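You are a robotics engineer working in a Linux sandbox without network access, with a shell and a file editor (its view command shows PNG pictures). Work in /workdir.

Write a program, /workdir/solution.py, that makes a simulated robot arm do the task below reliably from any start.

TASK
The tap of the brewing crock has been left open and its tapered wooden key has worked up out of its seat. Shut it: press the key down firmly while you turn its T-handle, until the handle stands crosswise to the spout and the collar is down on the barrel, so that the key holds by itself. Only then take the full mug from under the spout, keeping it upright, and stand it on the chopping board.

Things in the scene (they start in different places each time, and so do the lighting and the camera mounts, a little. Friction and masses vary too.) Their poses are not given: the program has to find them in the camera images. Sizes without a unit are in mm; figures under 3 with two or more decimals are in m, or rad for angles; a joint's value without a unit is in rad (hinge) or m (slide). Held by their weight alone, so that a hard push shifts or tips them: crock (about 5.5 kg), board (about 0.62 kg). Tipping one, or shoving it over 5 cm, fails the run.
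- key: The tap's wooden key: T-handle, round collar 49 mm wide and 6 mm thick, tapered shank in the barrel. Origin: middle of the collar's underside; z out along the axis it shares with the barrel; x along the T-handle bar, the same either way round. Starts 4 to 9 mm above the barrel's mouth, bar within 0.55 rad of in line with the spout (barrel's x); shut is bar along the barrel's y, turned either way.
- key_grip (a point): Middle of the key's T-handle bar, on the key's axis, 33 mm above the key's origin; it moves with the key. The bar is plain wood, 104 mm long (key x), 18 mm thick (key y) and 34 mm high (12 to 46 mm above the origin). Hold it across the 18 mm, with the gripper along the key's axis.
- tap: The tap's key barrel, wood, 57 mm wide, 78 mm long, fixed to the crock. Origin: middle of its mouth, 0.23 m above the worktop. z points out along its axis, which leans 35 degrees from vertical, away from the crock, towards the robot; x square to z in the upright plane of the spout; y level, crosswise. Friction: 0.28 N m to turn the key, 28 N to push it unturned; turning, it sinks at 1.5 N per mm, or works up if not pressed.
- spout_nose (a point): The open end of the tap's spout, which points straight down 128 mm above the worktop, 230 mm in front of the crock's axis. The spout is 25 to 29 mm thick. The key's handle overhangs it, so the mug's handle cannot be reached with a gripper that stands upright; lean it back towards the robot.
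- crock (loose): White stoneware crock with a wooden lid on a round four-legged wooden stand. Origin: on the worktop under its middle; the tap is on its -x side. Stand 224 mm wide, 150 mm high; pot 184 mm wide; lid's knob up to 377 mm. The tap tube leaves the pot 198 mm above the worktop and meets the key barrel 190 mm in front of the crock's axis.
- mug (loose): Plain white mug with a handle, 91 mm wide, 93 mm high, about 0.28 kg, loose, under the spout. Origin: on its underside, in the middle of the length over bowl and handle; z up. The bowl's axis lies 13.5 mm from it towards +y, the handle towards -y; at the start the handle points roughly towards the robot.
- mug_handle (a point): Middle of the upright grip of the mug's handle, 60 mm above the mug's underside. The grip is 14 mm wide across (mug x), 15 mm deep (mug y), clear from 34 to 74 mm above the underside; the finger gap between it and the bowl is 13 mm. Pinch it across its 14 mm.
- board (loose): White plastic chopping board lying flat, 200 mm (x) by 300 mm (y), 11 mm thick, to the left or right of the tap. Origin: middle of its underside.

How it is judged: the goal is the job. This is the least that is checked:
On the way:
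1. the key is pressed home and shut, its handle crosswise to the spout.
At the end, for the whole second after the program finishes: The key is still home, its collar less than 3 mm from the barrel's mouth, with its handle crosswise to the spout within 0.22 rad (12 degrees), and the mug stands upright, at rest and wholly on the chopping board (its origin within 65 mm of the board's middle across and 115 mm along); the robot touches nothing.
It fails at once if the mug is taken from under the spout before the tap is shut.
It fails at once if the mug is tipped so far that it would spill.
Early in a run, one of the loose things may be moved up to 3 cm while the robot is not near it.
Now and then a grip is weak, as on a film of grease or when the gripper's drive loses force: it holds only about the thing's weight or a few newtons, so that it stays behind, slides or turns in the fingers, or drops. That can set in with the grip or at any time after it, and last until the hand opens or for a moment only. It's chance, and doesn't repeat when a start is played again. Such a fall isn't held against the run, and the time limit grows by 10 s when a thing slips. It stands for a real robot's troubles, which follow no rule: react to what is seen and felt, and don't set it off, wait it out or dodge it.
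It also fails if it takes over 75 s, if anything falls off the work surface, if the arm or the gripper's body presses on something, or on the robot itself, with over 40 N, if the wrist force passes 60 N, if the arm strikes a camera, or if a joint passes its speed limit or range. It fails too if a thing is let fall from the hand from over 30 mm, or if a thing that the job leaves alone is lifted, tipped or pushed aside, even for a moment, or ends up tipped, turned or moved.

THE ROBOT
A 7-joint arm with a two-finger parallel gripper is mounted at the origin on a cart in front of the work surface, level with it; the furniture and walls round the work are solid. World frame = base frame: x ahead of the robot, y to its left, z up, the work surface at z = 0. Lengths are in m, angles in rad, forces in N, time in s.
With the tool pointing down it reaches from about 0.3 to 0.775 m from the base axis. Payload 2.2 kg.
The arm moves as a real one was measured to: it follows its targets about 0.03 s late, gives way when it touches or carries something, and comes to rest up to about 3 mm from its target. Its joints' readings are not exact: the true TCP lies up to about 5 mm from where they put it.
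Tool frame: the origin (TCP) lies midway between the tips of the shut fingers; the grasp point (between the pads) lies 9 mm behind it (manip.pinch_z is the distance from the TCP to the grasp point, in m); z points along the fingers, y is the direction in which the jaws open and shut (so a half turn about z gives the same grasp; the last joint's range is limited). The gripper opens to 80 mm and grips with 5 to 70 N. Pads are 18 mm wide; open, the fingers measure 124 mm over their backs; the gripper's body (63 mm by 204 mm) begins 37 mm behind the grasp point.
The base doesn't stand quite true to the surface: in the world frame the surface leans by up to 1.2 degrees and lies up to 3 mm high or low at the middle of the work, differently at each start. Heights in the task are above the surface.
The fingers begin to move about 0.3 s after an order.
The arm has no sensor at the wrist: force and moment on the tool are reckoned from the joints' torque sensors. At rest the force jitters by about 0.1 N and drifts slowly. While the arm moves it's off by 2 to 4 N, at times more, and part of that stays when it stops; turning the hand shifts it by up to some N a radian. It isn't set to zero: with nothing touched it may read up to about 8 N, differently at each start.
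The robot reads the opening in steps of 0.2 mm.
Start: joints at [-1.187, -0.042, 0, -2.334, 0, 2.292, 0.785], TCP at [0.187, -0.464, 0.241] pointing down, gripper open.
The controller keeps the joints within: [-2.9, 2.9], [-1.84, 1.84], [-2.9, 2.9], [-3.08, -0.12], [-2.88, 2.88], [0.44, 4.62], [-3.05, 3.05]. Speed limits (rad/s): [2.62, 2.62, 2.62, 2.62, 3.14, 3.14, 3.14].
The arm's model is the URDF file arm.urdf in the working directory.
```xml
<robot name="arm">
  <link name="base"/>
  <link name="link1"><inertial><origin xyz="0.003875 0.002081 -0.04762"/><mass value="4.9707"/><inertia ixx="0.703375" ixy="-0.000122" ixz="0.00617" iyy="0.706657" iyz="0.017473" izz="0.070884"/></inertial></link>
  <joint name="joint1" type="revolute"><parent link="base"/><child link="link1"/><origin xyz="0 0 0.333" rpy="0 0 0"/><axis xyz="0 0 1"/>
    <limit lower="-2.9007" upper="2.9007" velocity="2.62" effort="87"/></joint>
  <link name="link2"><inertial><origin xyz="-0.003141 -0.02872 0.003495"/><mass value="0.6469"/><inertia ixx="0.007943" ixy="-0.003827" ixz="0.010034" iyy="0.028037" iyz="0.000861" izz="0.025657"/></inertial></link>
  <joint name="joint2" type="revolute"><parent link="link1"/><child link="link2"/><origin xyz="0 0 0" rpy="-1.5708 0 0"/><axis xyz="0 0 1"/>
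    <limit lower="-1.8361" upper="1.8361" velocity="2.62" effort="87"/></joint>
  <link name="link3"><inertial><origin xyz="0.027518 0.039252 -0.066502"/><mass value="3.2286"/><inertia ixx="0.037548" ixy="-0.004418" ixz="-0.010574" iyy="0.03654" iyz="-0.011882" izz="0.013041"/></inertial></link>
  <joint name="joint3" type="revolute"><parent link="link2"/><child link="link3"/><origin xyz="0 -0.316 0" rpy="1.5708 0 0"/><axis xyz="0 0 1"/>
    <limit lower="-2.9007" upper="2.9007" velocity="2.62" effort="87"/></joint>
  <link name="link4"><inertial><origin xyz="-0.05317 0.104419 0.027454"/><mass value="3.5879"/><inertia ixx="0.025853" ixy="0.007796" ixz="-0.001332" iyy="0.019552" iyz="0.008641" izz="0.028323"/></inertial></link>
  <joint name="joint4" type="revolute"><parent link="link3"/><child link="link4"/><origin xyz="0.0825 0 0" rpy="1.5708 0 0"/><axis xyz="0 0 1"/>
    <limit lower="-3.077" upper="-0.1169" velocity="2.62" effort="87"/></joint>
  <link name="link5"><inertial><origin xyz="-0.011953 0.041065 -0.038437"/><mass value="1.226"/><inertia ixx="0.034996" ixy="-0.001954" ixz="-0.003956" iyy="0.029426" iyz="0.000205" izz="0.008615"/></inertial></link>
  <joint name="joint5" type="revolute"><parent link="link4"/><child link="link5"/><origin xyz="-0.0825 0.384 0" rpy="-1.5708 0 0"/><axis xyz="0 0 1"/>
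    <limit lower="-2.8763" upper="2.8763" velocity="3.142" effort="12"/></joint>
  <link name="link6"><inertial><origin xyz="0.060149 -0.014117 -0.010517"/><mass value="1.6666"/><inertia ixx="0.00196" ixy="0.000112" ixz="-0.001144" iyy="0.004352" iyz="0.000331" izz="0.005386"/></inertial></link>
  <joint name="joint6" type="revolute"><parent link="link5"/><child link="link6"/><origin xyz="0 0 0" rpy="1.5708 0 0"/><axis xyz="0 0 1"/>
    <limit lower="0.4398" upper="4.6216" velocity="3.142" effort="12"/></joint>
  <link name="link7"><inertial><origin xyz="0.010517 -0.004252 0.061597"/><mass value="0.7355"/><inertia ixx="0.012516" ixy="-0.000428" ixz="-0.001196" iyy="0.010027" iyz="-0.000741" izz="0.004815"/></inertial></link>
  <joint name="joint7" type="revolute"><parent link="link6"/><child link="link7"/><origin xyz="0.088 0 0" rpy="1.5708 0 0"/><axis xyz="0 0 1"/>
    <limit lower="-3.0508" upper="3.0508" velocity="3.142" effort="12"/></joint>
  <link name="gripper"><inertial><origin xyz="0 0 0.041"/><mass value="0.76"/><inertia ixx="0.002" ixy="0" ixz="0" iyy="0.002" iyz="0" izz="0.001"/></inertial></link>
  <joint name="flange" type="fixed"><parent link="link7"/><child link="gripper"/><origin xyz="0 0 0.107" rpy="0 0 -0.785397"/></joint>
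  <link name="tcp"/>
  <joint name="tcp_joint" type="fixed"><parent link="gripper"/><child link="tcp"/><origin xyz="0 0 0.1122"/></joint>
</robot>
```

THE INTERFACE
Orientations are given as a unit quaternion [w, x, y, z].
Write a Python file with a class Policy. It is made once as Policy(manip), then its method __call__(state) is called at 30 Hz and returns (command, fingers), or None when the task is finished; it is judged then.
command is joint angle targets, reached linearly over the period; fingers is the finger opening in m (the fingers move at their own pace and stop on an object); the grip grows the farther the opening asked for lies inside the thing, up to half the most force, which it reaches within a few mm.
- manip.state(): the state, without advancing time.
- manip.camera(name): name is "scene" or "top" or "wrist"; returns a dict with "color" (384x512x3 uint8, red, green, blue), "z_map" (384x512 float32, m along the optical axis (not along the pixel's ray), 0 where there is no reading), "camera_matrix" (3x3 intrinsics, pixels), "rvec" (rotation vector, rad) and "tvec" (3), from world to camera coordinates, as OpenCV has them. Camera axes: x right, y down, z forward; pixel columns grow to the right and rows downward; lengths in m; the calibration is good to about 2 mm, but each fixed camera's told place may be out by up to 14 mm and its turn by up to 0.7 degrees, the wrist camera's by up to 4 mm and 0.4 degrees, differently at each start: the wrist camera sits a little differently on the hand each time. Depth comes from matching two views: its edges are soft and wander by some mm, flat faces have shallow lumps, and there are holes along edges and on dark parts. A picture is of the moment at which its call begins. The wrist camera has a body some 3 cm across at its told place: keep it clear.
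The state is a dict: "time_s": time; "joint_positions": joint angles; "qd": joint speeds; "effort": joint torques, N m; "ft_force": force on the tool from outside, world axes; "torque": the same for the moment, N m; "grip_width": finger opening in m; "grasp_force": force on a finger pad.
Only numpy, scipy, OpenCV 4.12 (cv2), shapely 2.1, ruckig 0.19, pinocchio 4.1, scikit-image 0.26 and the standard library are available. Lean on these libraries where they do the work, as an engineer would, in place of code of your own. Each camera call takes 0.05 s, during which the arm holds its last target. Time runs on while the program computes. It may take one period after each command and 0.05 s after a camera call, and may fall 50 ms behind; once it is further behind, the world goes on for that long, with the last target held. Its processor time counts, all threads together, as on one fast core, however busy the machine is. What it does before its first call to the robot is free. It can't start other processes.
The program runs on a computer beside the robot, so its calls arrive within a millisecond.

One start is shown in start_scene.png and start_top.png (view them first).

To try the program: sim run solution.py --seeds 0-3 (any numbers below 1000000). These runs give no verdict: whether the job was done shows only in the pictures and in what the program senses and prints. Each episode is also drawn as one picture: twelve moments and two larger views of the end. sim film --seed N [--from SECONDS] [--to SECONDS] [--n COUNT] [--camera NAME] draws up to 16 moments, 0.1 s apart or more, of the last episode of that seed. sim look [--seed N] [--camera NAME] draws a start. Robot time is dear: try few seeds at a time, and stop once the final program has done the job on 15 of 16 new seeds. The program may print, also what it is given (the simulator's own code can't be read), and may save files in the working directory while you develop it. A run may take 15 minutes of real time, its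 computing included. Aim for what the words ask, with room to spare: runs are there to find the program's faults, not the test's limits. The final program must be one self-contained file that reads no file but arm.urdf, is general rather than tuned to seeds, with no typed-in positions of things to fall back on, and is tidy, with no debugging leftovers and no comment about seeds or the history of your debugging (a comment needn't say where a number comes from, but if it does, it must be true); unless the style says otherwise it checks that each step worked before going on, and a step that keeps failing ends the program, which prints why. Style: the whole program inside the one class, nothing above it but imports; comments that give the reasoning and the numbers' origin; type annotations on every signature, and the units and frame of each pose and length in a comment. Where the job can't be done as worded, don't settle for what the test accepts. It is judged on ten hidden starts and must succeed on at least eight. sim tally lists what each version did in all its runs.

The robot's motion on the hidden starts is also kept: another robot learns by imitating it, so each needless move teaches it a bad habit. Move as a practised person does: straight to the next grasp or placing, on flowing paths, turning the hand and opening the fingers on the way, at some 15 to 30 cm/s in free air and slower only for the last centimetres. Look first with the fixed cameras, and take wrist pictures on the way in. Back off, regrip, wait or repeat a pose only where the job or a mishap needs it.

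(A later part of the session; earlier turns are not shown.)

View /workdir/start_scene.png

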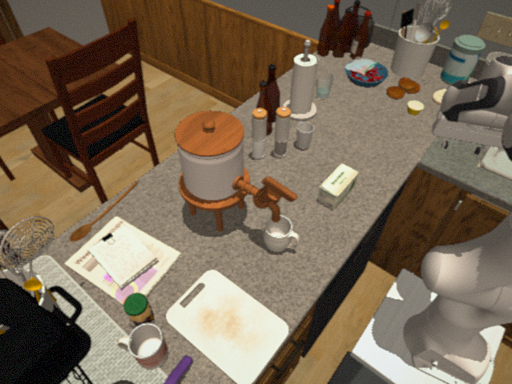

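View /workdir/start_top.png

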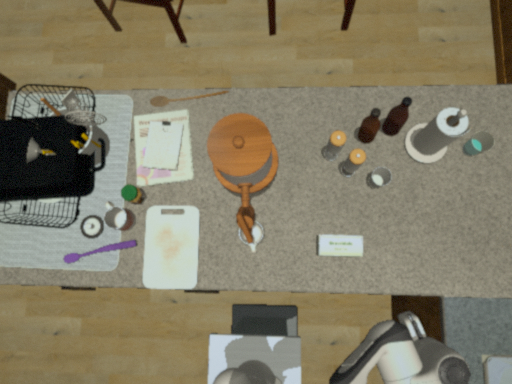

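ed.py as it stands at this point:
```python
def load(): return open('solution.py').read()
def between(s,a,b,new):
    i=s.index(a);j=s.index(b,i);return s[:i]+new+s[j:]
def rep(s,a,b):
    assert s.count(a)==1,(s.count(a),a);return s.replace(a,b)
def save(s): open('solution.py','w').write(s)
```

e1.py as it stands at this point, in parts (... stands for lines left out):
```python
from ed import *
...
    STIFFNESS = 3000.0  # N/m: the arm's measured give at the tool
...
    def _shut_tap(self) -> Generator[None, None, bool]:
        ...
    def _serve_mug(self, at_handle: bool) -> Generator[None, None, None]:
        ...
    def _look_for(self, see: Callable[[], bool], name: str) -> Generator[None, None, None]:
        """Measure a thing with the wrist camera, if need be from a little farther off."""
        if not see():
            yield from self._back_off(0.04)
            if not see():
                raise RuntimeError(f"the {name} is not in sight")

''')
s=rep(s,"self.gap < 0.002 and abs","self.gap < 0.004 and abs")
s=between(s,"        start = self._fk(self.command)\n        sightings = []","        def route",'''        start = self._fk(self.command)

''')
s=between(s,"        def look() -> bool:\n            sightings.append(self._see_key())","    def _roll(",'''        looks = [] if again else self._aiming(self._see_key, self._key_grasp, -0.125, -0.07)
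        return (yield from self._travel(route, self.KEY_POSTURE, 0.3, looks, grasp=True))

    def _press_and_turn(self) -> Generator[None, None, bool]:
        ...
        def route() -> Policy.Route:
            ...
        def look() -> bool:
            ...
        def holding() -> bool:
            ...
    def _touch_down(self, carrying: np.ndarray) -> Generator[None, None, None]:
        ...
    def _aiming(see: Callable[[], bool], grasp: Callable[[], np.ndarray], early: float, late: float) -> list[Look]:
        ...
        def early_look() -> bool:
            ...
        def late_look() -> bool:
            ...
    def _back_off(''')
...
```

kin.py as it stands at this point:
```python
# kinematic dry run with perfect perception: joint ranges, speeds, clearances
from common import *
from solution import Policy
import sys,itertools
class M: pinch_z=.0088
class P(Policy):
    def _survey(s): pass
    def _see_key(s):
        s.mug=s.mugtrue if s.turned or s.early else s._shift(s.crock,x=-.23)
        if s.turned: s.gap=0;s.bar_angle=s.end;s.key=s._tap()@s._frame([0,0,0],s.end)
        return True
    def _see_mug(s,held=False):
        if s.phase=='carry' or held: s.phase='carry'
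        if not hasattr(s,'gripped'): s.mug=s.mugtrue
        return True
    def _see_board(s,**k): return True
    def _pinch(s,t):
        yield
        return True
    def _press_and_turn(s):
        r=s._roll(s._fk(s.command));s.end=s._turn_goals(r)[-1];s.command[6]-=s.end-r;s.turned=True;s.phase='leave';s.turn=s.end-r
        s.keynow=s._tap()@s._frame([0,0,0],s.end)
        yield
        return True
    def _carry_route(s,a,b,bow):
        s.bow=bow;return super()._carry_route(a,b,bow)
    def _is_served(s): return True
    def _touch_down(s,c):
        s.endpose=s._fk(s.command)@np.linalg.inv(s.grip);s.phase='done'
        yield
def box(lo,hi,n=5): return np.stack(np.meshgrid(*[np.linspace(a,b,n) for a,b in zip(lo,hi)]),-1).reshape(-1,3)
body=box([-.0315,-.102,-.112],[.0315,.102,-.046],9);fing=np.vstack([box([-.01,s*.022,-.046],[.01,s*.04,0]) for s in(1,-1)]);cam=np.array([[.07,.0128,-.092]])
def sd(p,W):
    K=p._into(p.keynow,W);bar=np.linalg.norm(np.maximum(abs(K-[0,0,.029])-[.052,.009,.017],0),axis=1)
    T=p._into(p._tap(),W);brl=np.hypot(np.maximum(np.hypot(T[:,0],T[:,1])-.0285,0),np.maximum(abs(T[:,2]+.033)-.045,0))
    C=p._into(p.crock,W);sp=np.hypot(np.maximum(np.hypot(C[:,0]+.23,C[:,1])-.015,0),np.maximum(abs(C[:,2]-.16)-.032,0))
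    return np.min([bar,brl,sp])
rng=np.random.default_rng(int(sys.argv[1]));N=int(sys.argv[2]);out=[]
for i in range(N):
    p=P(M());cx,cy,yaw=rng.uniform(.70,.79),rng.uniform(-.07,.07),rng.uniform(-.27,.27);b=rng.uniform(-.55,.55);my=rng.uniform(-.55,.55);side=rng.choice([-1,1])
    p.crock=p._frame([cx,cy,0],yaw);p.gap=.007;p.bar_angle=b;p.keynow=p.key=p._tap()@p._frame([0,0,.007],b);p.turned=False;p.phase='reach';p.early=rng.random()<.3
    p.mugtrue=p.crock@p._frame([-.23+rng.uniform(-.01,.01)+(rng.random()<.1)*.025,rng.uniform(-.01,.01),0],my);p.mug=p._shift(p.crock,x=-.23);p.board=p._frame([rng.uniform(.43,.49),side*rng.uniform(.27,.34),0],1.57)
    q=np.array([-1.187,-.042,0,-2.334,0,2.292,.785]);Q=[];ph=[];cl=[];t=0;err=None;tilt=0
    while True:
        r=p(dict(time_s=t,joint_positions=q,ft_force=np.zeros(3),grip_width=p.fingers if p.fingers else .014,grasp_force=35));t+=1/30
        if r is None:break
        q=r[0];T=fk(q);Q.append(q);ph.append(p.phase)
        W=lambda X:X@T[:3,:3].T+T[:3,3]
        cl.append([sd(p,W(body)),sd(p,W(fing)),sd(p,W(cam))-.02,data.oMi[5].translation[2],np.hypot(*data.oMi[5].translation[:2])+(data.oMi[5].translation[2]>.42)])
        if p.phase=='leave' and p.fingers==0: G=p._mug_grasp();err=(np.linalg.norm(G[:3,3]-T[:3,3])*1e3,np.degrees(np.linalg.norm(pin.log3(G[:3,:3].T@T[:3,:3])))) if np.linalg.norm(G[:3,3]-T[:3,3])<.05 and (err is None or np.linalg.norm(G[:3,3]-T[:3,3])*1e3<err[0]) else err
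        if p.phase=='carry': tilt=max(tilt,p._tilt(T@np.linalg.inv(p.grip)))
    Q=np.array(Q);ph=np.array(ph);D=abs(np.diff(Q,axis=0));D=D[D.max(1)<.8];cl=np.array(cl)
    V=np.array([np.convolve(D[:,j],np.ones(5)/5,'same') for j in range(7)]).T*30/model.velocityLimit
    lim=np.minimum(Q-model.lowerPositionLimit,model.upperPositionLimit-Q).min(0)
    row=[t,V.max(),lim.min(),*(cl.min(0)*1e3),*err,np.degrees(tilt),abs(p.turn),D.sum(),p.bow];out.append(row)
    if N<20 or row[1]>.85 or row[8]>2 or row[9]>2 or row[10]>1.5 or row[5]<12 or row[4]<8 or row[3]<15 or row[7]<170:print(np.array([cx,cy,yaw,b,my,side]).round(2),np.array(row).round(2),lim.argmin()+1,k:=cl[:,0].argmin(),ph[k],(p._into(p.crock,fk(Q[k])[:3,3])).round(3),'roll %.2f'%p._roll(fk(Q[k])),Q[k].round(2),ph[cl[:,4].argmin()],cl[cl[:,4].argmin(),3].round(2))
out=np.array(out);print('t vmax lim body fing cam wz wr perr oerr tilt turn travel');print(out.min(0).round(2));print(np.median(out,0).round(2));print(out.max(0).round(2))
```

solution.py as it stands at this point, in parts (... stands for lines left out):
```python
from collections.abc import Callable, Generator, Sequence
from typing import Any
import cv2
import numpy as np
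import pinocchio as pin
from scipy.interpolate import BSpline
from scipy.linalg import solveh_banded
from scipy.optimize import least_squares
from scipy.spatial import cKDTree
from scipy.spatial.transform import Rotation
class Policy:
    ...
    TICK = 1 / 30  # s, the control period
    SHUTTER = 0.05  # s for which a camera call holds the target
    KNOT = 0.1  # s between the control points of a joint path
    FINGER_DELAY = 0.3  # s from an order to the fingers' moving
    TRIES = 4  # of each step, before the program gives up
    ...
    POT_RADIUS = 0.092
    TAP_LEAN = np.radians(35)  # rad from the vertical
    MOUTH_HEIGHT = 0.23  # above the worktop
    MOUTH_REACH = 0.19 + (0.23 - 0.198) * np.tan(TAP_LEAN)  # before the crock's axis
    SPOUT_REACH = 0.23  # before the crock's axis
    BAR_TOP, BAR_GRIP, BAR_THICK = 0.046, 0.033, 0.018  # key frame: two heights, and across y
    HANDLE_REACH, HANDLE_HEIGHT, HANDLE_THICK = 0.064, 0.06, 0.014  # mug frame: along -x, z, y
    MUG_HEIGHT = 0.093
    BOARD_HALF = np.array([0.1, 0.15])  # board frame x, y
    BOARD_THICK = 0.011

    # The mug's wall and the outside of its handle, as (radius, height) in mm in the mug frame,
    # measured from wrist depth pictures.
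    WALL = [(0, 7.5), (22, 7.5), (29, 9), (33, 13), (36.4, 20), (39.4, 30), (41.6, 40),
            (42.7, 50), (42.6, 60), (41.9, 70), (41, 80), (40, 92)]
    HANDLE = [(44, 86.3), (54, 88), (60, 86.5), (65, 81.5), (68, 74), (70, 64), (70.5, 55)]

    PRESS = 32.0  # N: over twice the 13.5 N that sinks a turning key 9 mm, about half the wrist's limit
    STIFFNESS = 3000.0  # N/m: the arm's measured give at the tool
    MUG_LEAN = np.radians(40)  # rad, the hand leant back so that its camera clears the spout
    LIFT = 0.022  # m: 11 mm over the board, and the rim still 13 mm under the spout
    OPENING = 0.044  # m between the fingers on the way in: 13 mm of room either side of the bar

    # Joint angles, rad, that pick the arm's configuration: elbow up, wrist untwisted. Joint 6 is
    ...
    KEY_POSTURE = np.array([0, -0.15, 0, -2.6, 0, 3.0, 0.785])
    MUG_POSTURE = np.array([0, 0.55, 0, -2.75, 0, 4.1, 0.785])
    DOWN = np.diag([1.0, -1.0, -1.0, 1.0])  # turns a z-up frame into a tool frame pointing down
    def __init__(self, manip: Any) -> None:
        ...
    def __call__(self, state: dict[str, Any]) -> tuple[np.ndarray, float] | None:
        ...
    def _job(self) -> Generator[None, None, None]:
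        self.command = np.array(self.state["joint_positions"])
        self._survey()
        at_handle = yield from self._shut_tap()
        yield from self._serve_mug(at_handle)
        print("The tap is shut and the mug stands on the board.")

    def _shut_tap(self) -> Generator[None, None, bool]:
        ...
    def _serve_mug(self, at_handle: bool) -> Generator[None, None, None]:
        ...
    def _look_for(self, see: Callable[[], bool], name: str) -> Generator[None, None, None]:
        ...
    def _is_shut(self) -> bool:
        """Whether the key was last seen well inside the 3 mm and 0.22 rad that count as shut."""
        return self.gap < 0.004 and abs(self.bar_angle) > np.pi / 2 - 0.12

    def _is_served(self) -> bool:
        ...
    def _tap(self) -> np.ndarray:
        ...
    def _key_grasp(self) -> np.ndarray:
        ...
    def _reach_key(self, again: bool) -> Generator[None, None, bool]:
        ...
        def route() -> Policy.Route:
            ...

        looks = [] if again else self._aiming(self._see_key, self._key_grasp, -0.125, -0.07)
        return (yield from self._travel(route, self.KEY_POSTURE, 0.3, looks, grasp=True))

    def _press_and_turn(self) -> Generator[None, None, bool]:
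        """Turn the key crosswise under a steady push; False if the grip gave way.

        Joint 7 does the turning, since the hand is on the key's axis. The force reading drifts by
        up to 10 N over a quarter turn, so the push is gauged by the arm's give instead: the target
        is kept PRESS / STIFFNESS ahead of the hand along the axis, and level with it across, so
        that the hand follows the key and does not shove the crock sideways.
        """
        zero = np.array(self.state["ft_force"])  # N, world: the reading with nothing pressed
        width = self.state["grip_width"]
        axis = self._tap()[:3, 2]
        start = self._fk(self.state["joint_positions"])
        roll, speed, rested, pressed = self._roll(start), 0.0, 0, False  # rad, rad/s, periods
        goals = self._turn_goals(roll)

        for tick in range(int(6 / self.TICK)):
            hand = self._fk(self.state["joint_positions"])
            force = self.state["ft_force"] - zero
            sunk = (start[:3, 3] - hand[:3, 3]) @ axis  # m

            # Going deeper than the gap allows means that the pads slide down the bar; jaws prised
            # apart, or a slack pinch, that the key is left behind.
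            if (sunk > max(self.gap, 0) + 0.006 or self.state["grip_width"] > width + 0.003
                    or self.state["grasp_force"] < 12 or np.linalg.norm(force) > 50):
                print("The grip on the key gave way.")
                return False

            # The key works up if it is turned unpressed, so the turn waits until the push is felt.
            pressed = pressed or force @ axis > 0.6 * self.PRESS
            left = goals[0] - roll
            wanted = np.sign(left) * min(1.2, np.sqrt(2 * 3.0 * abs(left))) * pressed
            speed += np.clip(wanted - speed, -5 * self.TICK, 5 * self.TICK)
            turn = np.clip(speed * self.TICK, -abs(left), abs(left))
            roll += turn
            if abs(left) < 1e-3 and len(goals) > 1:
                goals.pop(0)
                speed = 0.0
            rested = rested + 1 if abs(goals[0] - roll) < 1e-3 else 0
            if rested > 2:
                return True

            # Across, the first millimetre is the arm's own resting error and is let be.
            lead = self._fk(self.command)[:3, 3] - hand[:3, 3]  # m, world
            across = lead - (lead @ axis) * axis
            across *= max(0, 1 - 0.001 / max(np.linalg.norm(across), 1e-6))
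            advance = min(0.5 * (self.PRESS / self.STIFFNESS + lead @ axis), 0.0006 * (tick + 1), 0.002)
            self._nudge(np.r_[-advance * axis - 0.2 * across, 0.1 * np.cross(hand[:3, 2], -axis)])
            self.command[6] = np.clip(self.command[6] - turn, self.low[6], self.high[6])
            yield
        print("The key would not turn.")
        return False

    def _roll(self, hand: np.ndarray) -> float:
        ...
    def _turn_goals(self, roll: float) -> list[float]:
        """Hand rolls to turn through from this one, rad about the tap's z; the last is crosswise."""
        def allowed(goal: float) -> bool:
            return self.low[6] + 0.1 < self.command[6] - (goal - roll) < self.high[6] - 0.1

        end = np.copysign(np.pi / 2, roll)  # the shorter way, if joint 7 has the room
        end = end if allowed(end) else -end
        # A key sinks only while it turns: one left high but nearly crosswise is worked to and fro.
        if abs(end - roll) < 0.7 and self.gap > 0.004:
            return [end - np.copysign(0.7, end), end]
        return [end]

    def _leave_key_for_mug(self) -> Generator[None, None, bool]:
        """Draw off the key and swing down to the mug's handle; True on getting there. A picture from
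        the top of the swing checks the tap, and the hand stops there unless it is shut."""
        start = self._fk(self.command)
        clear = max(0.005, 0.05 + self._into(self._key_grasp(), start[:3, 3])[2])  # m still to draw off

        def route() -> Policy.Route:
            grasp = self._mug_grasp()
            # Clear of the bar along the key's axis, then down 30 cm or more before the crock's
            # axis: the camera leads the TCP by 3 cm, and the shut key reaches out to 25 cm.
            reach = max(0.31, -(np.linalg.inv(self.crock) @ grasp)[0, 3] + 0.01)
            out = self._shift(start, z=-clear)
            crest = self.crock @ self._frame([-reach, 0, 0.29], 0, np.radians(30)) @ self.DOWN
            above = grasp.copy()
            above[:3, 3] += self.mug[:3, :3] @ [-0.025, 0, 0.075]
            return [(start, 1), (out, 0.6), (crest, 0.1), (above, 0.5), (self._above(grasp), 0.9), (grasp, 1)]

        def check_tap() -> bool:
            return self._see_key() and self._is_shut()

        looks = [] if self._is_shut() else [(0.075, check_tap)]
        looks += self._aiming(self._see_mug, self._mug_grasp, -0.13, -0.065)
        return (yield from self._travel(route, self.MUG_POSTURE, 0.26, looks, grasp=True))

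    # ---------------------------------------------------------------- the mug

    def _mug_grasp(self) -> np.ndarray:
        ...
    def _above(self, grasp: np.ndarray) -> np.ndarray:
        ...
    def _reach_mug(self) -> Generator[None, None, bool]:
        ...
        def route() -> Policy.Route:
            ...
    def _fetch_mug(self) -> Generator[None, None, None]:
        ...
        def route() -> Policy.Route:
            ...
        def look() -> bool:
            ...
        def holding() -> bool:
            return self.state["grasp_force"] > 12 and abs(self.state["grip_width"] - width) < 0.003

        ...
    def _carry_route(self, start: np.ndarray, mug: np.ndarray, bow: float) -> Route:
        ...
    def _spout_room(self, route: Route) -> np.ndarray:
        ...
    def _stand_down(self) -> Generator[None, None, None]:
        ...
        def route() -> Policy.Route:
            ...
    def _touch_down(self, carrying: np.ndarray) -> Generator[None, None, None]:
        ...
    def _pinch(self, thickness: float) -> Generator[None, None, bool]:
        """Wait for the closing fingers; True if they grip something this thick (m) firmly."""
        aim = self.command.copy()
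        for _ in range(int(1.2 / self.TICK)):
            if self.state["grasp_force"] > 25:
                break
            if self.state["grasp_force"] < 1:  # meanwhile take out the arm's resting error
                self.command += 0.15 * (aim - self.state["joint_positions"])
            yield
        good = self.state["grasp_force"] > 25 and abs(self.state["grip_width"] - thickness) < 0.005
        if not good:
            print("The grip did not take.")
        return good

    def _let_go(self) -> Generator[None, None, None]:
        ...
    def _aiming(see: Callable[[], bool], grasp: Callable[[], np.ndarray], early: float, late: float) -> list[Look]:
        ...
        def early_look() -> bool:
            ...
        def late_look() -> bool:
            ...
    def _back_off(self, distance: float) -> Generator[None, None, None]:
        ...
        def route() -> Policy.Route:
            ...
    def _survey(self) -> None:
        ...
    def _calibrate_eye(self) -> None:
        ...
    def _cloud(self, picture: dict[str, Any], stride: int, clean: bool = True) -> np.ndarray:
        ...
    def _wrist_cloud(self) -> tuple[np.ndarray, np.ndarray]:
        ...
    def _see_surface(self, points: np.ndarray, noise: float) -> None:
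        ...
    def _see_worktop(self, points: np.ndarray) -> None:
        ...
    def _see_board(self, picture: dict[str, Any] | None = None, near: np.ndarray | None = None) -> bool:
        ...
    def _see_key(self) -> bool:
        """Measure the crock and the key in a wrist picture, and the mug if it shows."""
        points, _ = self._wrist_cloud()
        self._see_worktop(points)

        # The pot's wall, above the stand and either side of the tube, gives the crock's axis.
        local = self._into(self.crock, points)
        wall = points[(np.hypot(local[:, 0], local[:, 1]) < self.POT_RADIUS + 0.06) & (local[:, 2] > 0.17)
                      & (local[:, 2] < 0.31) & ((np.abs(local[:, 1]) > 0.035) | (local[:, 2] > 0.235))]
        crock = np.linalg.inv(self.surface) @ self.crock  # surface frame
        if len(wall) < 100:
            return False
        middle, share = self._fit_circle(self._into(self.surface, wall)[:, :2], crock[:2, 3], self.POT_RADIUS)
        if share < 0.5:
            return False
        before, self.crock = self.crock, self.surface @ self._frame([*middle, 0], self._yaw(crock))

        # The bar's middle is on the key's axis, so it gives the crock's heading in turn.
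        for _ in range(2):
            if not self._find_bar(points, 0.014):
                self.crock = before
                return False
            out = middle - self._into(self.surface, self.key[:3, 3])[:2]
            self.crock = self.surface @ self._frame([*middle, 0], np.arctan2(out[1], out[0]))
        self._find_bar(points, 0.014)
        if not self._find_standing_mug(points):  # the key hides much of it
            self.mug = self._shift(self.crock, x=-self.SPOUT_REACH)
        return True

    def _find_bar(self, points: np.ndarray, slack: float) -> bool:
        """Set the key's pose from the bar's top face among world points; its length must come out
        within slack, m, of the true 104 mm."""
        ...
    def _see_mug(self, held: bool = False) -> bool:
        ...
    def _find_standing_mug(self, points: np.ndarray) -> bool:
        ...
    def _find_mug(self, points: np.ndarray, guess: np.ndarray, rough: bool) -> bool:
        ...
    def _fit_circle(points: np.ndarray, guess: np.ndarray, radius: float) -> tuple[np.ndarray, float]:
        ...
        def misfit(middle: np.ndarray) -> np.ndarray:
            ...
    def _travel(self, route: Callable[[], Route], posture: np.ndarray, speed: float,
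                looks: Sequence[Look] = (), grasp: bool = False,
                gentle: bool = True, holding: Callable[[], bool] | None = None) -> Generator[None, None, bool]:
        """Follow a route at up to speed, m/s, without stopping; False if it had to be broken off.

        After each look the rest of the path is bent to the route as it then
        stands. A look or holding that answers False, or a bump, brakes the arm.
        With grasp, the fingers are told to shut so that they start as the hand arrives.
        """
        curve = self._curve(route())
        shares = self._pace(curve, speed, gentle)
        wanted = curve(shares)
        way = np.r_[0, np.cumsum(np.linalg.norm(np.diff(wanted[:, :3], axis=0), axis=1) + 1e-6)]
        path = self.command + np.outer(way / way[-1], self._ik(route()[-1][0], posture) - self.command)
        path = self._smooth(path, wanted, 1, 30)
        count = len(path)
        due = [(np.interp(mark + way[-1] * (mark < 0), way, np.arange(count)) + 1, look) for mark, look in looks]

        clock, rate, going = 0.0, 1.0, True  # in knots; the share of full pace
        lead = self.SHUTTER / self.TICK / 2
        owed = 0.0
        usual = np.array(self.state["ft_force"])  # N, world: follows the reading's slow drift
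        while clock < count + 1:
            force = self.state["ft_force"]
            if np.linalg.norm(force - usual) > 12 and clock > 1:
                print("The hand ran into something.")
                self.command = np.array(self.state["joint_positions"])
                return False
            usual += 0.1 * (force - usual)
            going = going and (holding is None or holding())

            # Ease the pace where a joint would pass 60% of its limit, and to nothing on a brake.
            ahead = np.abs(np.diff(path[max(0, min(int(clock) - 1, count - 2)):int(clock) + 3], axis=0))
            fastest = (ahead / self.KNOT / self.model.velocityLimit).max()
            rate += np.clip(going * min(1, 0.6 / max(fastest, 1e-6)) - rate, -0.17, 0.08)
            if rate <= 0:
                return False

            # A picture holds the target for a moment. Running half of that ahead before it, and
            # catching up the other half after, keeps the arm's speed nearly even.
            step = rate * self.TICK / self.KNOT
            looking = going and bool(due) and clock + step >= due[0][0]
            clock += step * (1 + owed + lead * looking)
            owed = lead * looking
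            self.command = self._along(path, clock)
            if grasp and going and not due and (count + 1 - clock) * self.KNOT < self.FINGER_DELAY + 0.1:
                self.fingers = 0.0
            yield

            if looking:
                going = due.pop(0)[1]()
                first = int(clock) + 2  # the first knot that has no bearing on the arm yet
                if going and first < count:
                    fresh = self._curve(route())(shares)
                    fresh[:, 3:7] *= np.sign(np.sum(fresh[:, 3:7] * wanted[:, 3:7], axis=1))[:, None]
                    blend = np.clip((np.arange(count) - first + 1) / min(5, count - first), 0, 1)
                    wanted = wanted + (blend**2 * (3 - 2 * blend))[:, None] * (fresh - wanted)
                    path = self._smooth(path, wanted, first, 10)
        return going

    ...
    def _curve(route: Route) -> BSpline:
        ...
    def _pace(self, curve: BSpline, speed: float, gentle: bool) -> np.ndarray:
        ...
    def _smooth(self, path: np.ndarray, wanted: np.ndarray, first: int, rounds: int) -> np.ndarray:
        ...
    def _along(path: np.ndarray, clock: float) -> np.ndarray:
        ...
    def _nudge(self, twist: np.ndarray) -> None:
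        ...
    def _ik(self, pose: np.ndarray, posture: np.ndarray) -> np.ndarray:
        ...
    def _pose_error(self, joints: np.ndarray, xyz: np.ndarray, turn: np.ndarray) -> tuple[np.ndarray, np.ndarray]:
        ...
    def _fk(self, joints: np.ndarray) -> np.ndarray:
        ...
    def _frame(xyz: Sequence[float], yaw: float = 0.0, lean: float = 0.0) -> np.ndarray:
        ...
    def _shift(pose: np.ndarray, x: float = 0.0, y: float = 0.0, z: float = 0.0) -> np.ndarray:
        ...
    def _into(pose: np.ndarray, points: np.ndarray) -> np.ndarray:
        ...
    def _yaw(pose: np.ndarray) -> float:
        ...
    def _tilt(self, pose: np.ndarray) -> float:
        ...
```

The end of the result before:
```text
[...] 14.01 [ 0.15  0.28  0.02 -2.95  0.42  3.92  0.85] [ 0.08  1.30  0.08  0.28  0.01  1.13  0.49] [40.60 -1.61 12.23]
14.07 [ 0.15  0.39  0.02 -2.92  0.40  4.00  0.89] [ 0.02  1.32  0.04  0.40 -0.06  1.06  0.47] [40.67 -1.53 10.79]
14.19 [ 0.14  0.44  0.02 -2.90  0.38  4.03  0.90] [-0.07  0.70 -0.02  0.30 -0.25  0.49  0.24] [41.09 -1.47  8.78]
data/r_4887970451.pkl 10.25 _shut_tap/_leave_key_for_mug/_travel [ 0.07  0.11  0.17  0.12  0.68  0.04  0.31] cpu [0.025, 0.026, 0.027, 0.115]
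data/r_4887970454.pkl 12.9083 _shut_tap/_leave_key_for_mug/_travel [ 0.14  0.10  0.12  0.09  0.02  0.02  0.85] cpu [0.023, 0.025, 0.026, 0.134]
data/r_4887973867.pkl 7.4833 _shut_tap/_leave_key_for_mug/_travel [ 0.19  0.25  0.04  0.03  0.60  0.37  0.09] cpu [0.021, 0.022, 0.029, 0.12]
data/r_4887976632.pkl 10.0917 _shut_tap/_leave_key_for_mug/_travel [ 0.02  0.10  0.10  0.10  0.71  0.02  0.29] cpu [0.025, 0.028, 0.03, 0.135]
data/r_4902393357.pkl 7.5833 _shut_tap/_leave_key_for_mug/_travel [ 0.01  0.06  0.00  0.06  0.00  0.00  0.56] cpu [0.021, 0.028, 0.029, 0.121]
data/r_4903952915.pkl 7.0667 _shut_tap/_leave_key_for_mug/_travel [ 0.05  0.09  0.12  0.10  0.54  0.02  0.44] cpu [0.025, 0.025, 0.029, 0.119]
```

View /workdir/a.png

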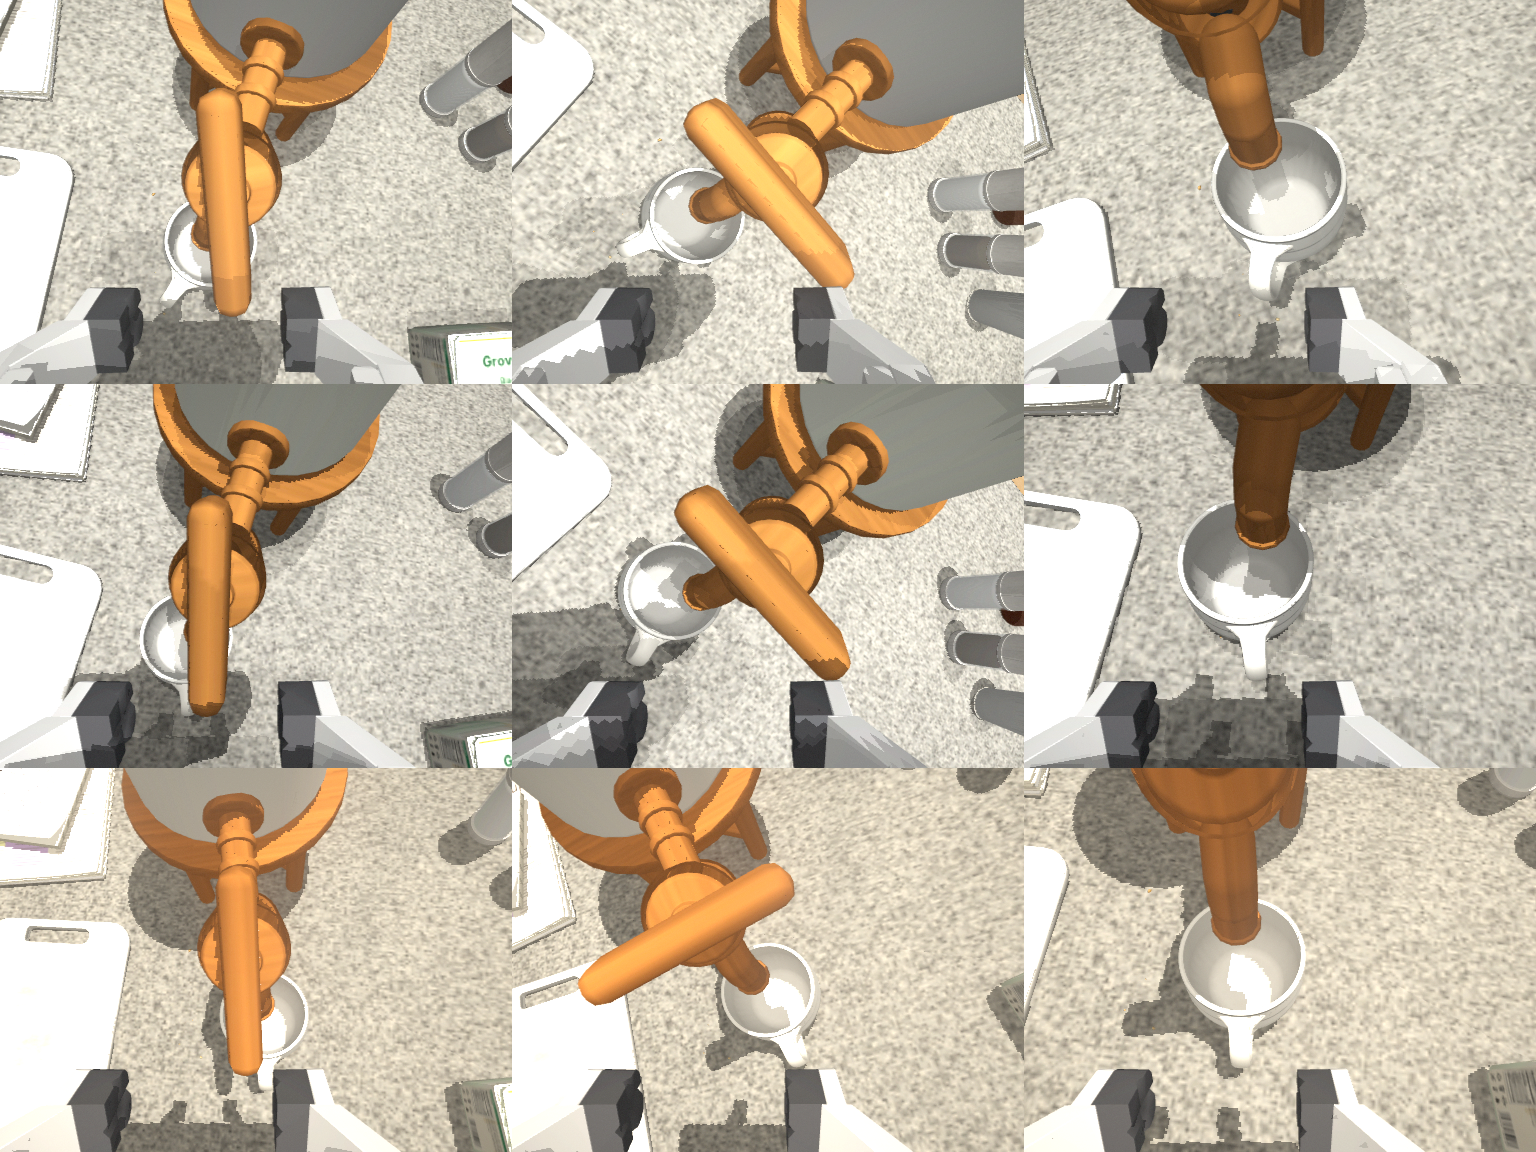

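```bash
cd /workdir; cat > e3.py <<'E'
from ed import *
s=load()
s=between(s,"    PRESS = 32.0","    MUG_LEAN",'''    # Sinking a turning key by 9 mm takes 13.5 N, and the crock was seen to slide from about 27 N
    # along the axis, 17 N of it level.
    PRESS = 23.0  # N
    STIFFNESS = 2900.0  # N/m: the arm's measured give along the key's axis
    SINK_RATE = 0.01  # m/rad: how fast a pressed key was measured to go down as it turns
    FIRM = 25.0  # N on a pad; a sound grip has 35
''')
s=between(s,"        Joint 7 does the turning","        zero = np",'''        Joint 7 does the turning, since the hand is on the key's axis. The force reading drifts by
        up to 10 N over a quarter turn, so the push is gauged by the arm's give instead: the target
        is kept PRESS / STIFFNESS ahead of the hand along the axis. Across the axis it is held fast,
        a little down the slope. That steepens the push, which so presses the crock onto the worktop
        rather than along it.
        """
''')
s=rep(s,'''        axis = self._tap()[:3, 2]
        start = self._fk(self.state["joint_positions"])
''','''        slope, _, axis = self._tap()[:3, :3].T  # world directions: up the mouth's face, out of it
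        start, anchor = self._fk(self.state["joint_positions"]), self._fk(self.command)[:3, 3]
''')
s=between(s,"            # Across, the first millimetre","            self.command[6]",'''            target = self._fk(self.command)[:3, 3]
            lead = (hand[:3, 3] - target) @ axis  # m
            advance = min(0.5 * (self.PRESS / self.STIFFNESS - lead), 0.0006 * (tick + 1), 0.0018)
            across = anchor - 0.5 * (lead + advance) * slope - target
            across -= (across @ axis) * axis
            self._nudge(np.r_[0.7 * across - advance * axis, 0.1 * np.cross(hand[:3, 2], -axis)])
''')
s=rep(s,"sunk > max(self.gap, 0) + 0.006","sunk > max(self.gap, 0) + 0.007")
s=s.replace('self.state["grasp_force"] < 12','self.state["grasp_force"] < self.FIRM').replace('self.state["grasp_force"] > 12','self.state["grasp_force"] > self.FIRM').replace('self.state["grasp_force"] > 25:','self.state["grasp_force"] > self.FIRM + 5:').replace('self.state["grasp_force"] > 25 and','self.state["grasp_force"] > self.FIRM and')
s=between(s,"        # A key sinks only while it turns","    def _leave_key",'''        # A key sinks only while it turns: one left high but nearly crosswise is worked to and fro.
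        short = self.gap / self.SINK_RATE - abs(end - roll)  # rad
        if short > 0.1:
            return [roll - np.copysign(short / 2 + 0.1, end), end]
        return [end]

''')
s=rep(s,"self.gap < 0.004 and abs","self.gap < 0.002 and abs")
s=rep(s,'''        self._find_bar(points, 0.014)
        if not self._find_standing''','''        self._find_bar(points, 0.014)

        # The mouth is too narrow a ledge to be seen, and heights over the distant worktop are out by
        # a millimetre or two, so the gap is taken against the top of the tube beside it. Keys pressed
        # until they sank no further read 2.4 mm where the tube's top read 210.2 mm.
        local = self._into(self.crock, points)
        tube = local[np.all(np.abs(local - [-0.1375, 0, 0.21]) < [0.0175, 0.004, 0.015], axis=1), 2]
        self.gap -= 0.0024 + (np.cos(self.TAP_LEAN) * (np.median(tube) - 0.2102) if len(tube) > 4 else 0)
        if not self._find_standing''')
s=rep(s,"min(1, 0.6 / max(fastest, 1e-6))","min(1, 0.5 / fastest)")
s=rep(s,"(ahead / self.KNOT / self.model.velocityLimit).max()","(ahead / self.KNOT / self.model.velocityLimit).max() + 1e-6")
s=rep(s,"pass 60% of its limit","pass half its limit")
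s=rep(s,"        lead = self.SHUTTER / self.TICK / 2\n","")
s=rep(s,'''            clock += step * (1 + owed + lead * looking)
            owed = lead * looking
''','''            lead = np.clip(0.6 / (fastest * rate) - 1, 0, self.SHUTTER / self.TICK / 2)
            clock += step * (1 + lead * (looking or looked))
            looked = looking
''')
s=rep(s,"        owed = 0.0\n","        looked = False\n")
s=rep(s,"catching up the other half after, keeps the arm's speed nearly even.","catching up the other half after, keeps the speed nearly even if the joints allow it.")
save(s)
s=open('kin.py').read()
s=s.replace("    Q=np.array(Q);","""    Tc=np.array([[0,-.9439,-.3301,.07],[1,0,0,.0128],[0,-.3301,.9439,-.0922],[0,0,0,1]]);QL=[q for q,h in zip(Q,ph) if h=='leave'];TL=[fk(q) for q in QL];w=np.r_[0,np.cumsum(np.linalg.norm(np.diff([T[:3,3] for T in TL],axis=0),axis=1))];vis=[]
    for mk in(.06,.07,.08,.09,.1,.11):
        Cm=TL[np.searchsorted(w,mk)]@Tc
        def px(X):
            l=p._into(Cm,X);return l[:,:2]/l[:,2:]*361.7+[250,192]
        u=px(p._into(np.linalg.inv(p.keynow),box([-.052,-.007,.046],[.052,.007,.046])));mb=min(u[:,1].min(),(295-u[:,1]).min(),u[:,0].min(),(512-u[:,0]).min())
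        a,z=np.meshgrid(np.linspace(-1.2,1.2,25),np.linspace(.17,.31,29));X=np.c_[-.092*np.cos(a.ravel()),.092*np.sin(a.ravel()),z.ravel()];X=X[(abs(X[:,1])>.035)|(X[:,2]>.235)];u=px(p._into(np.linalg.inv(p.crock),X))
        ok=(u[:,0]>0)&(u[:,0]<512)&(u[:,1]>0)&(u[:,1]<295);vis.append([mb,min((ok&(X[:,1]>0)).sum(),(ok&(X[:,1]<0)).sum()),ok.sum()])
    VIS.append(vis)
    Q=np.array(Q);""").replace("out=[]","out=[];VIS=[]")+"VIS=np.array(VIS);print(np.percentile(VIS,[0,5,50],axis=0).transpose(1,2,0).reshape(6,-1).round())\n"
open('kin.py','w').write(s)
E
python e3.py; OMP_NUM_THREADS=1 python kin.py 1 200 | grep -v "The tap is shut"
```

```text
t vmax lim body fing cam wz wr perr oerr tilt turn travel
[  9.5    0.47   0.07  20.    12.05  16.48 127.88 198.13   0.     0.     0.05   1.02  11.73   0.  ]
[ 10.38   0.53   0.13  24.2   12.11  27.91 165.06 237.51   0.01   0.01   0.07   1.37  15.34   0.  ]
[ 11.57   0.54   0.35  24.23  12.23  42.36 176.15 308.47   0.01   0.01   0.18   2.11  22.63   0.06]
[[-33. -31. -29.  69.  74.  88. 222. 233. 328.]
 [ -4.   3.  10.   2.   9.  18. 130. 163. 230.]
 [ 29.  41.  56.   0.   0.   4.  33.  88. 111.]
 [ -1.  24.  77.   0.   0.   0.   0.  19.  42.]
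 [-19.  10.  65.   0.   0.   0.   0.   0.  10.]
 [-31.  -3.  48.   0.   0.   0.   0.   0.   0.]]
```

```bash
cd /workdir; python - <<'E'
from ed import *
s=load()
s=rep(s,"0.05 + self._into(self._key_grasp()","float(__import__('os').environ['CL']) + self._into(self._key_grasp()")
s=rep(s,"[-reach, 0, 0.29], 0, np.radians(30)","[-reach, 0, float(__import__('os').environ['CZ'])], 0, np.radians(float(__import__('os').environ['LE']))")
s=rep(s,"            out = self._shift(start, z=-clear)\n","            out = self._shift(start, z=-clear) @ self._frame([0,0,0],float(__import__('os').environ['UN'])*self._roll(start))\n")
open('soltmp.py','w').write(s)
open('kin2.py','w').write(open('kin.py').read().replace('from solution','from soltmp'))
E
for p in "0.06 0.29 30 0.3" "0.07 0.30 33 0.3" "0.07 0.30 33 0" "0.06 0.30 35 0.4"; do set -- $p; (echo $p; CL=$1 CZ=$2 LE=$3 UN=$4 OMP_NUM_THREADS=1 python kin2.py 1 80 | grep -v "The tap is shut") > o_$1$2$3$4.txt & done; wait; cat o_*; rm o_*
```

```text
0.06 0.29 30 0.3
t vmax lim body fing cam wz wr perr oerr tilt turn travel
[  9.8    0.47   0.07  23.93  11.    16.48 127.88 198.1    0.01   0.01   0.05   1.04  11.75   0.  ]
[ 10.3    0.53   0.14  24.2   11.09  28.56 165.09 239.05   0.01   0.01   0.07   1.3   15.27   0.  ]
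[ 11.5    0.54   0.28  24.22  11.21  40.1  169.7  295.     0.01   0.01   0.19   2.11  22.56   0.06]
[[-23. -21. -18.  45.  48.  55. 226. 230. 308.]
 [  9.  12.  18.   8.  13.  19. 158. 184. 230.]
 [ 40.  46.  58.   0.   2.   8.  86.  97. 115.]
 [ 20.  31.  80.   0.   0.   2.  18.  28.  54.]
 [ -1.  18.  80.   0.   0.   0.   0.   2.  17.]
 [-16.   6.  63.   0.   0.   0.   0.   0.   1.]]
0.06 0.30 35 0.4
t vmax lim body fing cam wz wr perr oerr tilt turn travel
[  9.77   0.47   0.07  23.93  10.52  16.48 127.91 198.59   0.01   0.01   0.05   1.04  11.7    0.  ]
[ 10.33   0.53   0.13  24.2   10.63  28.59 165.21 235.72   0.01   0.01   0.07   1.3   15.41   0.  ]
[ 11.57   0.54   0.27  24.22  10.69  40.1  170.28 290.48   0.01   0.01   0.17   2.11  22.8    0.06]
[[-22. -19. -12.  47.  50.  54. 244. 256. 321.]
 [  8.  10.  16.  21.  24.  36. 212. 228. 264.]
 [ 42.  44.  55.   9.  16.  24. 120. 131. 156.]
 [ 36.  51.  80.   3.   8.  16.  53.  67.  92.]
 [ 18.  40.  96.   0.   1.   9.  15.  22.  49.]
 [  5.  28.  79.   0.   0.   3.   1.   3.  20.]]
0.07 0.30 33 0.3
t vmax lim body fing cam wz wr perr oerr tilt turn travel
[  9.8    0.47   0.07  23.93  11.48  16.48 127.9  198.55   0.01   0.01   0.05   1.04  11.81   0.  ]
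[ 10.33   0.53   0.14  24.2   11.57  28.74 165.19 237.55   0.01   0.01   0.07   1.3   15.43   0.  ]
[ 11.57   0.54   0.28  24.22  11.64  40.1  170.3  292.84   0.01   0.01   0.17   2.11  22.81   0.06]
[[-33. -32. -26.  95.  95. 100. 285. 296. 374.]
 [ -8.  -6.  -1.  49.  50.  58. 255. 263. 330.]
 [ 23.  24.  32.  14.  19.  28. 196. 212. 240.]
 [ 52.  54.  67.   2.   9.  16.  96. 104. 128.]
 [ 32.  44.  86.   0.   3.  10.  33.  43.  75.]
 [ 12.  32.  88.   0.   0.   4.   6.  11.  34.]]
0.07 0.30 33 0
t vmax lim body fing cam wz wr perr oerr tilt turn travel
[  9.8    0.47   0.07  23.93  12.61  16.48 127.93 198.3    0.01   0.01   0.05   1.04  11.82   0.  ]
[ 10.35   0.53   0.14  24.2   12.67  28.74 165.18 237.61   0.01   0.01   0.07   1.3   15.5    0.  ]
[ 11.6    0.54   0.28  24.22  12.81  40.1  170.4  293.49   0.01   0.01   0.17   2.11  22.88   0.06]
[[-43. -42. -37. 165. 165. 202. 378. 379. 492.]
 [-22. -22. -18. 119. 123. 138. 317. 323. 416.]
 [  1.   3.   8.  38.  45.  62. 229. 245. 320.]
 [ 30.  34.  49.   2.   8.  20. 142. 160. 185.]
 [ 28.  42.  74.   0.   2.  10.  57.  68. 106.]
 [  9.  30.  84.   0.   0.   4.  12.  25.  58.]]
```

```bash
cd /workdir; rm soltmp.py kin2.py; python - <<'E'
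from ed import *
s=load()
s=rep(s,"0.05 + self._into(self._key_grasp()","0.07 + self._into(self._key_grasp()")
s=rep(s,"[-reach, 0, 0.29], 0, np.radians(30)","[-reach, 0, 0.3], 0, self.TAP_LEAN")
s=rep(s,"            out = self._shift(start, z=-clear)\n","            out = start @ self._frame([0, 0, -clear], 0.3 * self._roll(start))  # starting to turn back\n")
s=rep(s,"(0.075, check_tap)","(0.082, check_tap)")
save(s)
E
sed -i 's/"> _/"> _/' dev.py; sim run dev.py --seeds 3,5,8-11 > log.txt; grep -v "> _" log.txt | cut -c1-150
```

```text
seed 3: ran (14.44 s, 0.06 s of it while the program computed)
  peaks (forces smoothed over 0.04 s; joint_speed as a share of its limit): {'wrist_N': 30.22, 'joint_speed': 0.56}
  printed:
    data/r_5098500035.pkl
    2.46  key True [ 2.539 -0.045  8.874] ang 0.128 crock [ 0.723 -0.022] 0.046 mugyaw 0.05 tube 210.2
    2.74  key True [2.777 0.005 8.918] ang 0.130 crock [ 0.723 -0.022] 0.044 mugyaw 0.04 tube 210.2
    6.89  key True [1.512 0.016 2.245] ang 1.557 crock [ 0.725 -0.024] 0.040 mugyaw -0.31 tube 210.3
    7.78  mug True [486.221 -36.55    0.352] yaw -0.292 tilt 0.000 grip [0. 0. 0.] [0. 0. 1.] onboard [ 0.273 -0.026]
    8.09  mug True [486.154 -36.107   0.303] yaw -0.299 tilt 0.000 grip [0. 0. 0.] [0. 0. 1.] onboard [ 0.274 -0.026]
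    9.32  mug True [486.313 -36.376  -0.233] yaw -0.308 tilt 0.000 grip [0. 0. 0.] [0. 0. 1.] onboard [ 0.284 -0.006]
    13.09  mug True [ 492.075 -326.4     10.643] yaw -0.503 tilt 0.000 grip [-58.531   0.171  54.467] [ 0.65  0.   -0.76] onboard [-0.007 -0.012]
    The tap is shut and the mug stands on the board.
    13.09 > 
seed 5: ran (15.07 s, 0.06 s of it while the program computed)
  peaks (forces smoothed over 0.04 s; joint_speed as a share of its limit): {'wrist_N': 27.75, 'joint_speed': 0.52}
  printed:
    data/r_5098498461.pkl
    2.73  key True [2.554 0.002 7.939] ang -0.009 crock [0.766 0.033] -0.088 mugyaw -0.09 tube 210.4
    3.04  key True [2.564 0.004 7.944] ang -0.012 crock [0.767 0.033] -0.089 mugyaw -0.09 tube 209.5
    7.22  key True [1.505 0.029 1.42 ] ang 1.556 crock [0.767 0.034] -0.097 mugyaw -0.55 tube 209.7
    8.18  mug True [527.318  51.189  -0.247] yaw -0.549 tilt 0.000 grip [0. 0. 0.] [0. 0. 1.] onboard [ 0.347 -0.036]
    8.49  mug True [527.436  51.746  -0.955] yaw -0.546 tilt 0.000 grip [0. 0. 0.] [0. 0. 1.] onboard [ 0.347 -0.036]
    9.66  mug True [527.597  51.103  -1.002] yaw -0.546 tilt 0.000 grip [0. 0. 0.] [0. 0. 1.] onboard [ 0.335 -0.068]
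    13.72  mug True [ 437.124 -282.572   10.518] yaw -0.562 tilt 0.000 grip [-58.858   0.302  53.056] [ 0.652 -0.001 -0.758] onboard [-0.006 -0.013]
    The tap is shut and the mug stands on the board.
    13.72 > 
seed 8: ran (14.82 s, 0.07 s of it while the program computed)
  peaks (forces smoothed over 0.04 s; joint_speed as a share of its limit): {'wrist_N': 32.13, 'joint_speed': 0.55}
  printed:
    data/r_5098607438.pkl
    2.67  key True [ 2.675 -0.057 10.43 ] ang 0.080 crock [0.739 0.05 ] 0.128 mugyaw 0.13 tube 211.3
    2.96  key True [ 3.263 -0.007 10.704] ang 0.079 crock [0.739 0.051] 0.130 mugyaw 0.13 tube 211.5
    7.14  key True [1.895 0.024 3.99 ] ang 1.558 crock [0.74  0.051] 0.123 mugyaw 0.00 tube 211.3
    7.99  mug True [515.803  18.894   1.341] yaw -0.003 tilt 0.000 grip [0. 0. 0.] [0. 0. 1.] onboard [ 0.338 -0.026]
    8.31  mug True [516.026  19.328   1.194] yaw 0.001 tilt 0.000 grip [0. 0. 0.] [0. 0. 1.] onboard [ 0.339 -0.026]
    9.51  mug True [516.217  19.619   1.156] yaw 0.007 tilt 0.000 grip [0. 0. 0.] [0. 0. 1.] onboard [ 0.333 -0.017]
    13.47  mug True [ 476.821 -315.564   11.864] yaw -0.406 tilt 0.000 grip [-58.475   0.042  54.458] [ 0.651 -0.007 -0.759] onboard [-0.004 -0.012]
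    The tap is shut and the mug stands on the board.
    13.47 > 
seed 9: ran (14.87 s, 0.07 s of it while the program computed)
  peaks (forces smoothed over 0.04 s; joint_speed as a share of its limit): {'wrist_N': 27.9, 'joint_speed': 0.55}
  printed:
    data/r_5098666380.pkl
    2.64  key True [ 3.092 -0.065  8.463] ang 0.188 crock [ 0.772 -0.016] 0.126 mugyaw 0.13 tube 210.1
    2.92  key True [ 3.385 -0.004  8.451] ang 0.185 crock [ 0.773 -0.015] 0.127 mugyaw 0.13 tube 209.7
    7.14  key True [ 1.623 -0.005  1.856] ang 1.550 crock [ 0.773 -0.015] 0.128 mugyaw 0.56 tube 209.9
    8.39  mug True [544.324 -36.187  -0.152] yaw 0.542 tilt 0.000 grip [0. 0. 0.] [0. 0. 1.] onboard [ 0.265 -0.025]
    8.71  mug True [544.759 -35.852  -0.202] yaw 0.541 tilt 0.000 grip [0. 0. 0.] [0. 0. 1.] onboard [ 0.265 -0.025]
    9.88  mug True [544.801 -35.582  -0.476] yaw 0.548 tilt 0.000 grip [0. 0. 0.] [0. 0. 1.] onboard [ 0.25  -0.025]
    13.53  mug True [ 497.066 -283.123   10.517] yaw -0.198 tilt 0.000 grip [-59.024   0.023  53.822] [ 0.647 -0.005 -0.762] onboard [-0.001 -0.012]
    The tap is shut and the mug stands on the board.
    13.53 > 
seed 10: ran (14.57 s, 0.06 s of it while the program computed)
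  peaks (forces smoothed over 0.04 s; joint_speed as a share of its limit): {'wrist_N': 30.27, 'joint_speed': 0.49}
  printed:
    data/r_5111825854.pkl
    2.73  key True [ 2.437  0.051 10.234] ang 0.218 crock [ 0.777 -0.025] -0.149 mugyaw -0.15 tube 211.2
    3.01  key True [ 3.222 -0.002 10.178] ang 0.217 crock [ 0.777 -0.025] -0.148 mugyaw -0.15 tube 211.0
    7.03  key True [2.031 0.016 3.321] ang 1.560 crock [ 0.776 -0.024] -0.152 mugyaw 0.22 tube 211.1
    7.84  mug True [547.515   8.62    1.283] yaw 0.197 tilt 0.000 grip [0. 0. 0.] [0. 0. 1.] onboard [-0.306 -0.088]
    8.12  mug True [548.071   8.497   1.272] yaw 0.198 tilt 0.000 grip [0. 0. 0.] [0. 0. 1.] onboard [-0.307 -0.088]
    9.32  mug True [548.492   8.552   0.879] yaw 0.204 tilt 0.000 grip [0. 0. 0.] [0. 0. 1.] onboard [-0.28  -0.103]
    13.22  mug True [476.435 300.044  11.292] yaw 0.461 tilt 0.000 grip [-58.959   0.092  54.548] [ 0.646 -0.003 -0.763] onboard [ 0.006 -0.011]
    The tap is shut and the mug stands on the board.
    13.22 > 
seed 11: ran (14.57 s, 0.07 s of it while the program computed)
  peaks (forces smoothed over 0.04 s; joint_speed as a share of its limit): {'wrist_N': 35.96, 'joint_speed': 0.52}
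  printed:
    data/r_5113609976.pkl
    2.73  key True [ 2.459  0.024 11.49 ] ang 0.004 crock [ 0.727 -0.001] -0.203 mugyaw -0.20 tube 212.3
    3.02  key True [ 2.965  0.006 11.595] ang 0.004 crock [ 0.727 -0.001] -0.205 mugyaw -0.20 tube 212.2
    7.20  key True [1.874 0.027 4.83 ] ang 1.563 crock [ 0.731 -0.   ] -0.213 mugyaw -0.57 tube 211.9
    8.12  mug True [494.192  55.463   2.295] yaw -0.572 tilt 0.000 grip [0. 0. 0.] [0. 0. 1.] onboard [-0.245 -0.044]
    8.43  mug True [494.283  55.341   1.965] yaw -0.573 tilt 0.000 grip [0. 0. 0.] [0. 0. 1.] onboard [-0.245 -0.044]
    9.63  mug True [494.649  55.229   1.364] yaw -0.565 tilt 0.000 grip [0. 0. 0.] [0. 0. 1.] onboard [-0.255 -0.07 ]
    13.22  mug True [437.878 311.956  11.738] yaw 0.272 tilt 0.000 grip [-58.521   0.405  54.377] [ 0.655  0.001 -0.755] onboard [ 0.002 -0.013]
    The tap is shut and the mug stands on the board.
    13.22 > 
seed 3 drawn, picture: /workdir/pics/film_26_3.png
seed 5 drawn, picture: /workdir/pics/film_26_5.png
seed 8 drawn, picture: /workdir/pics/film_26_8.png
seed 9 drawn, picture: /workdir/pics/film_26_9.png
seed 10 drawn, picture: /workdir/pics/film_26_10.png
seed 11 drawn, picture: /workdir/pics/film_26_11.png
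6 run
```

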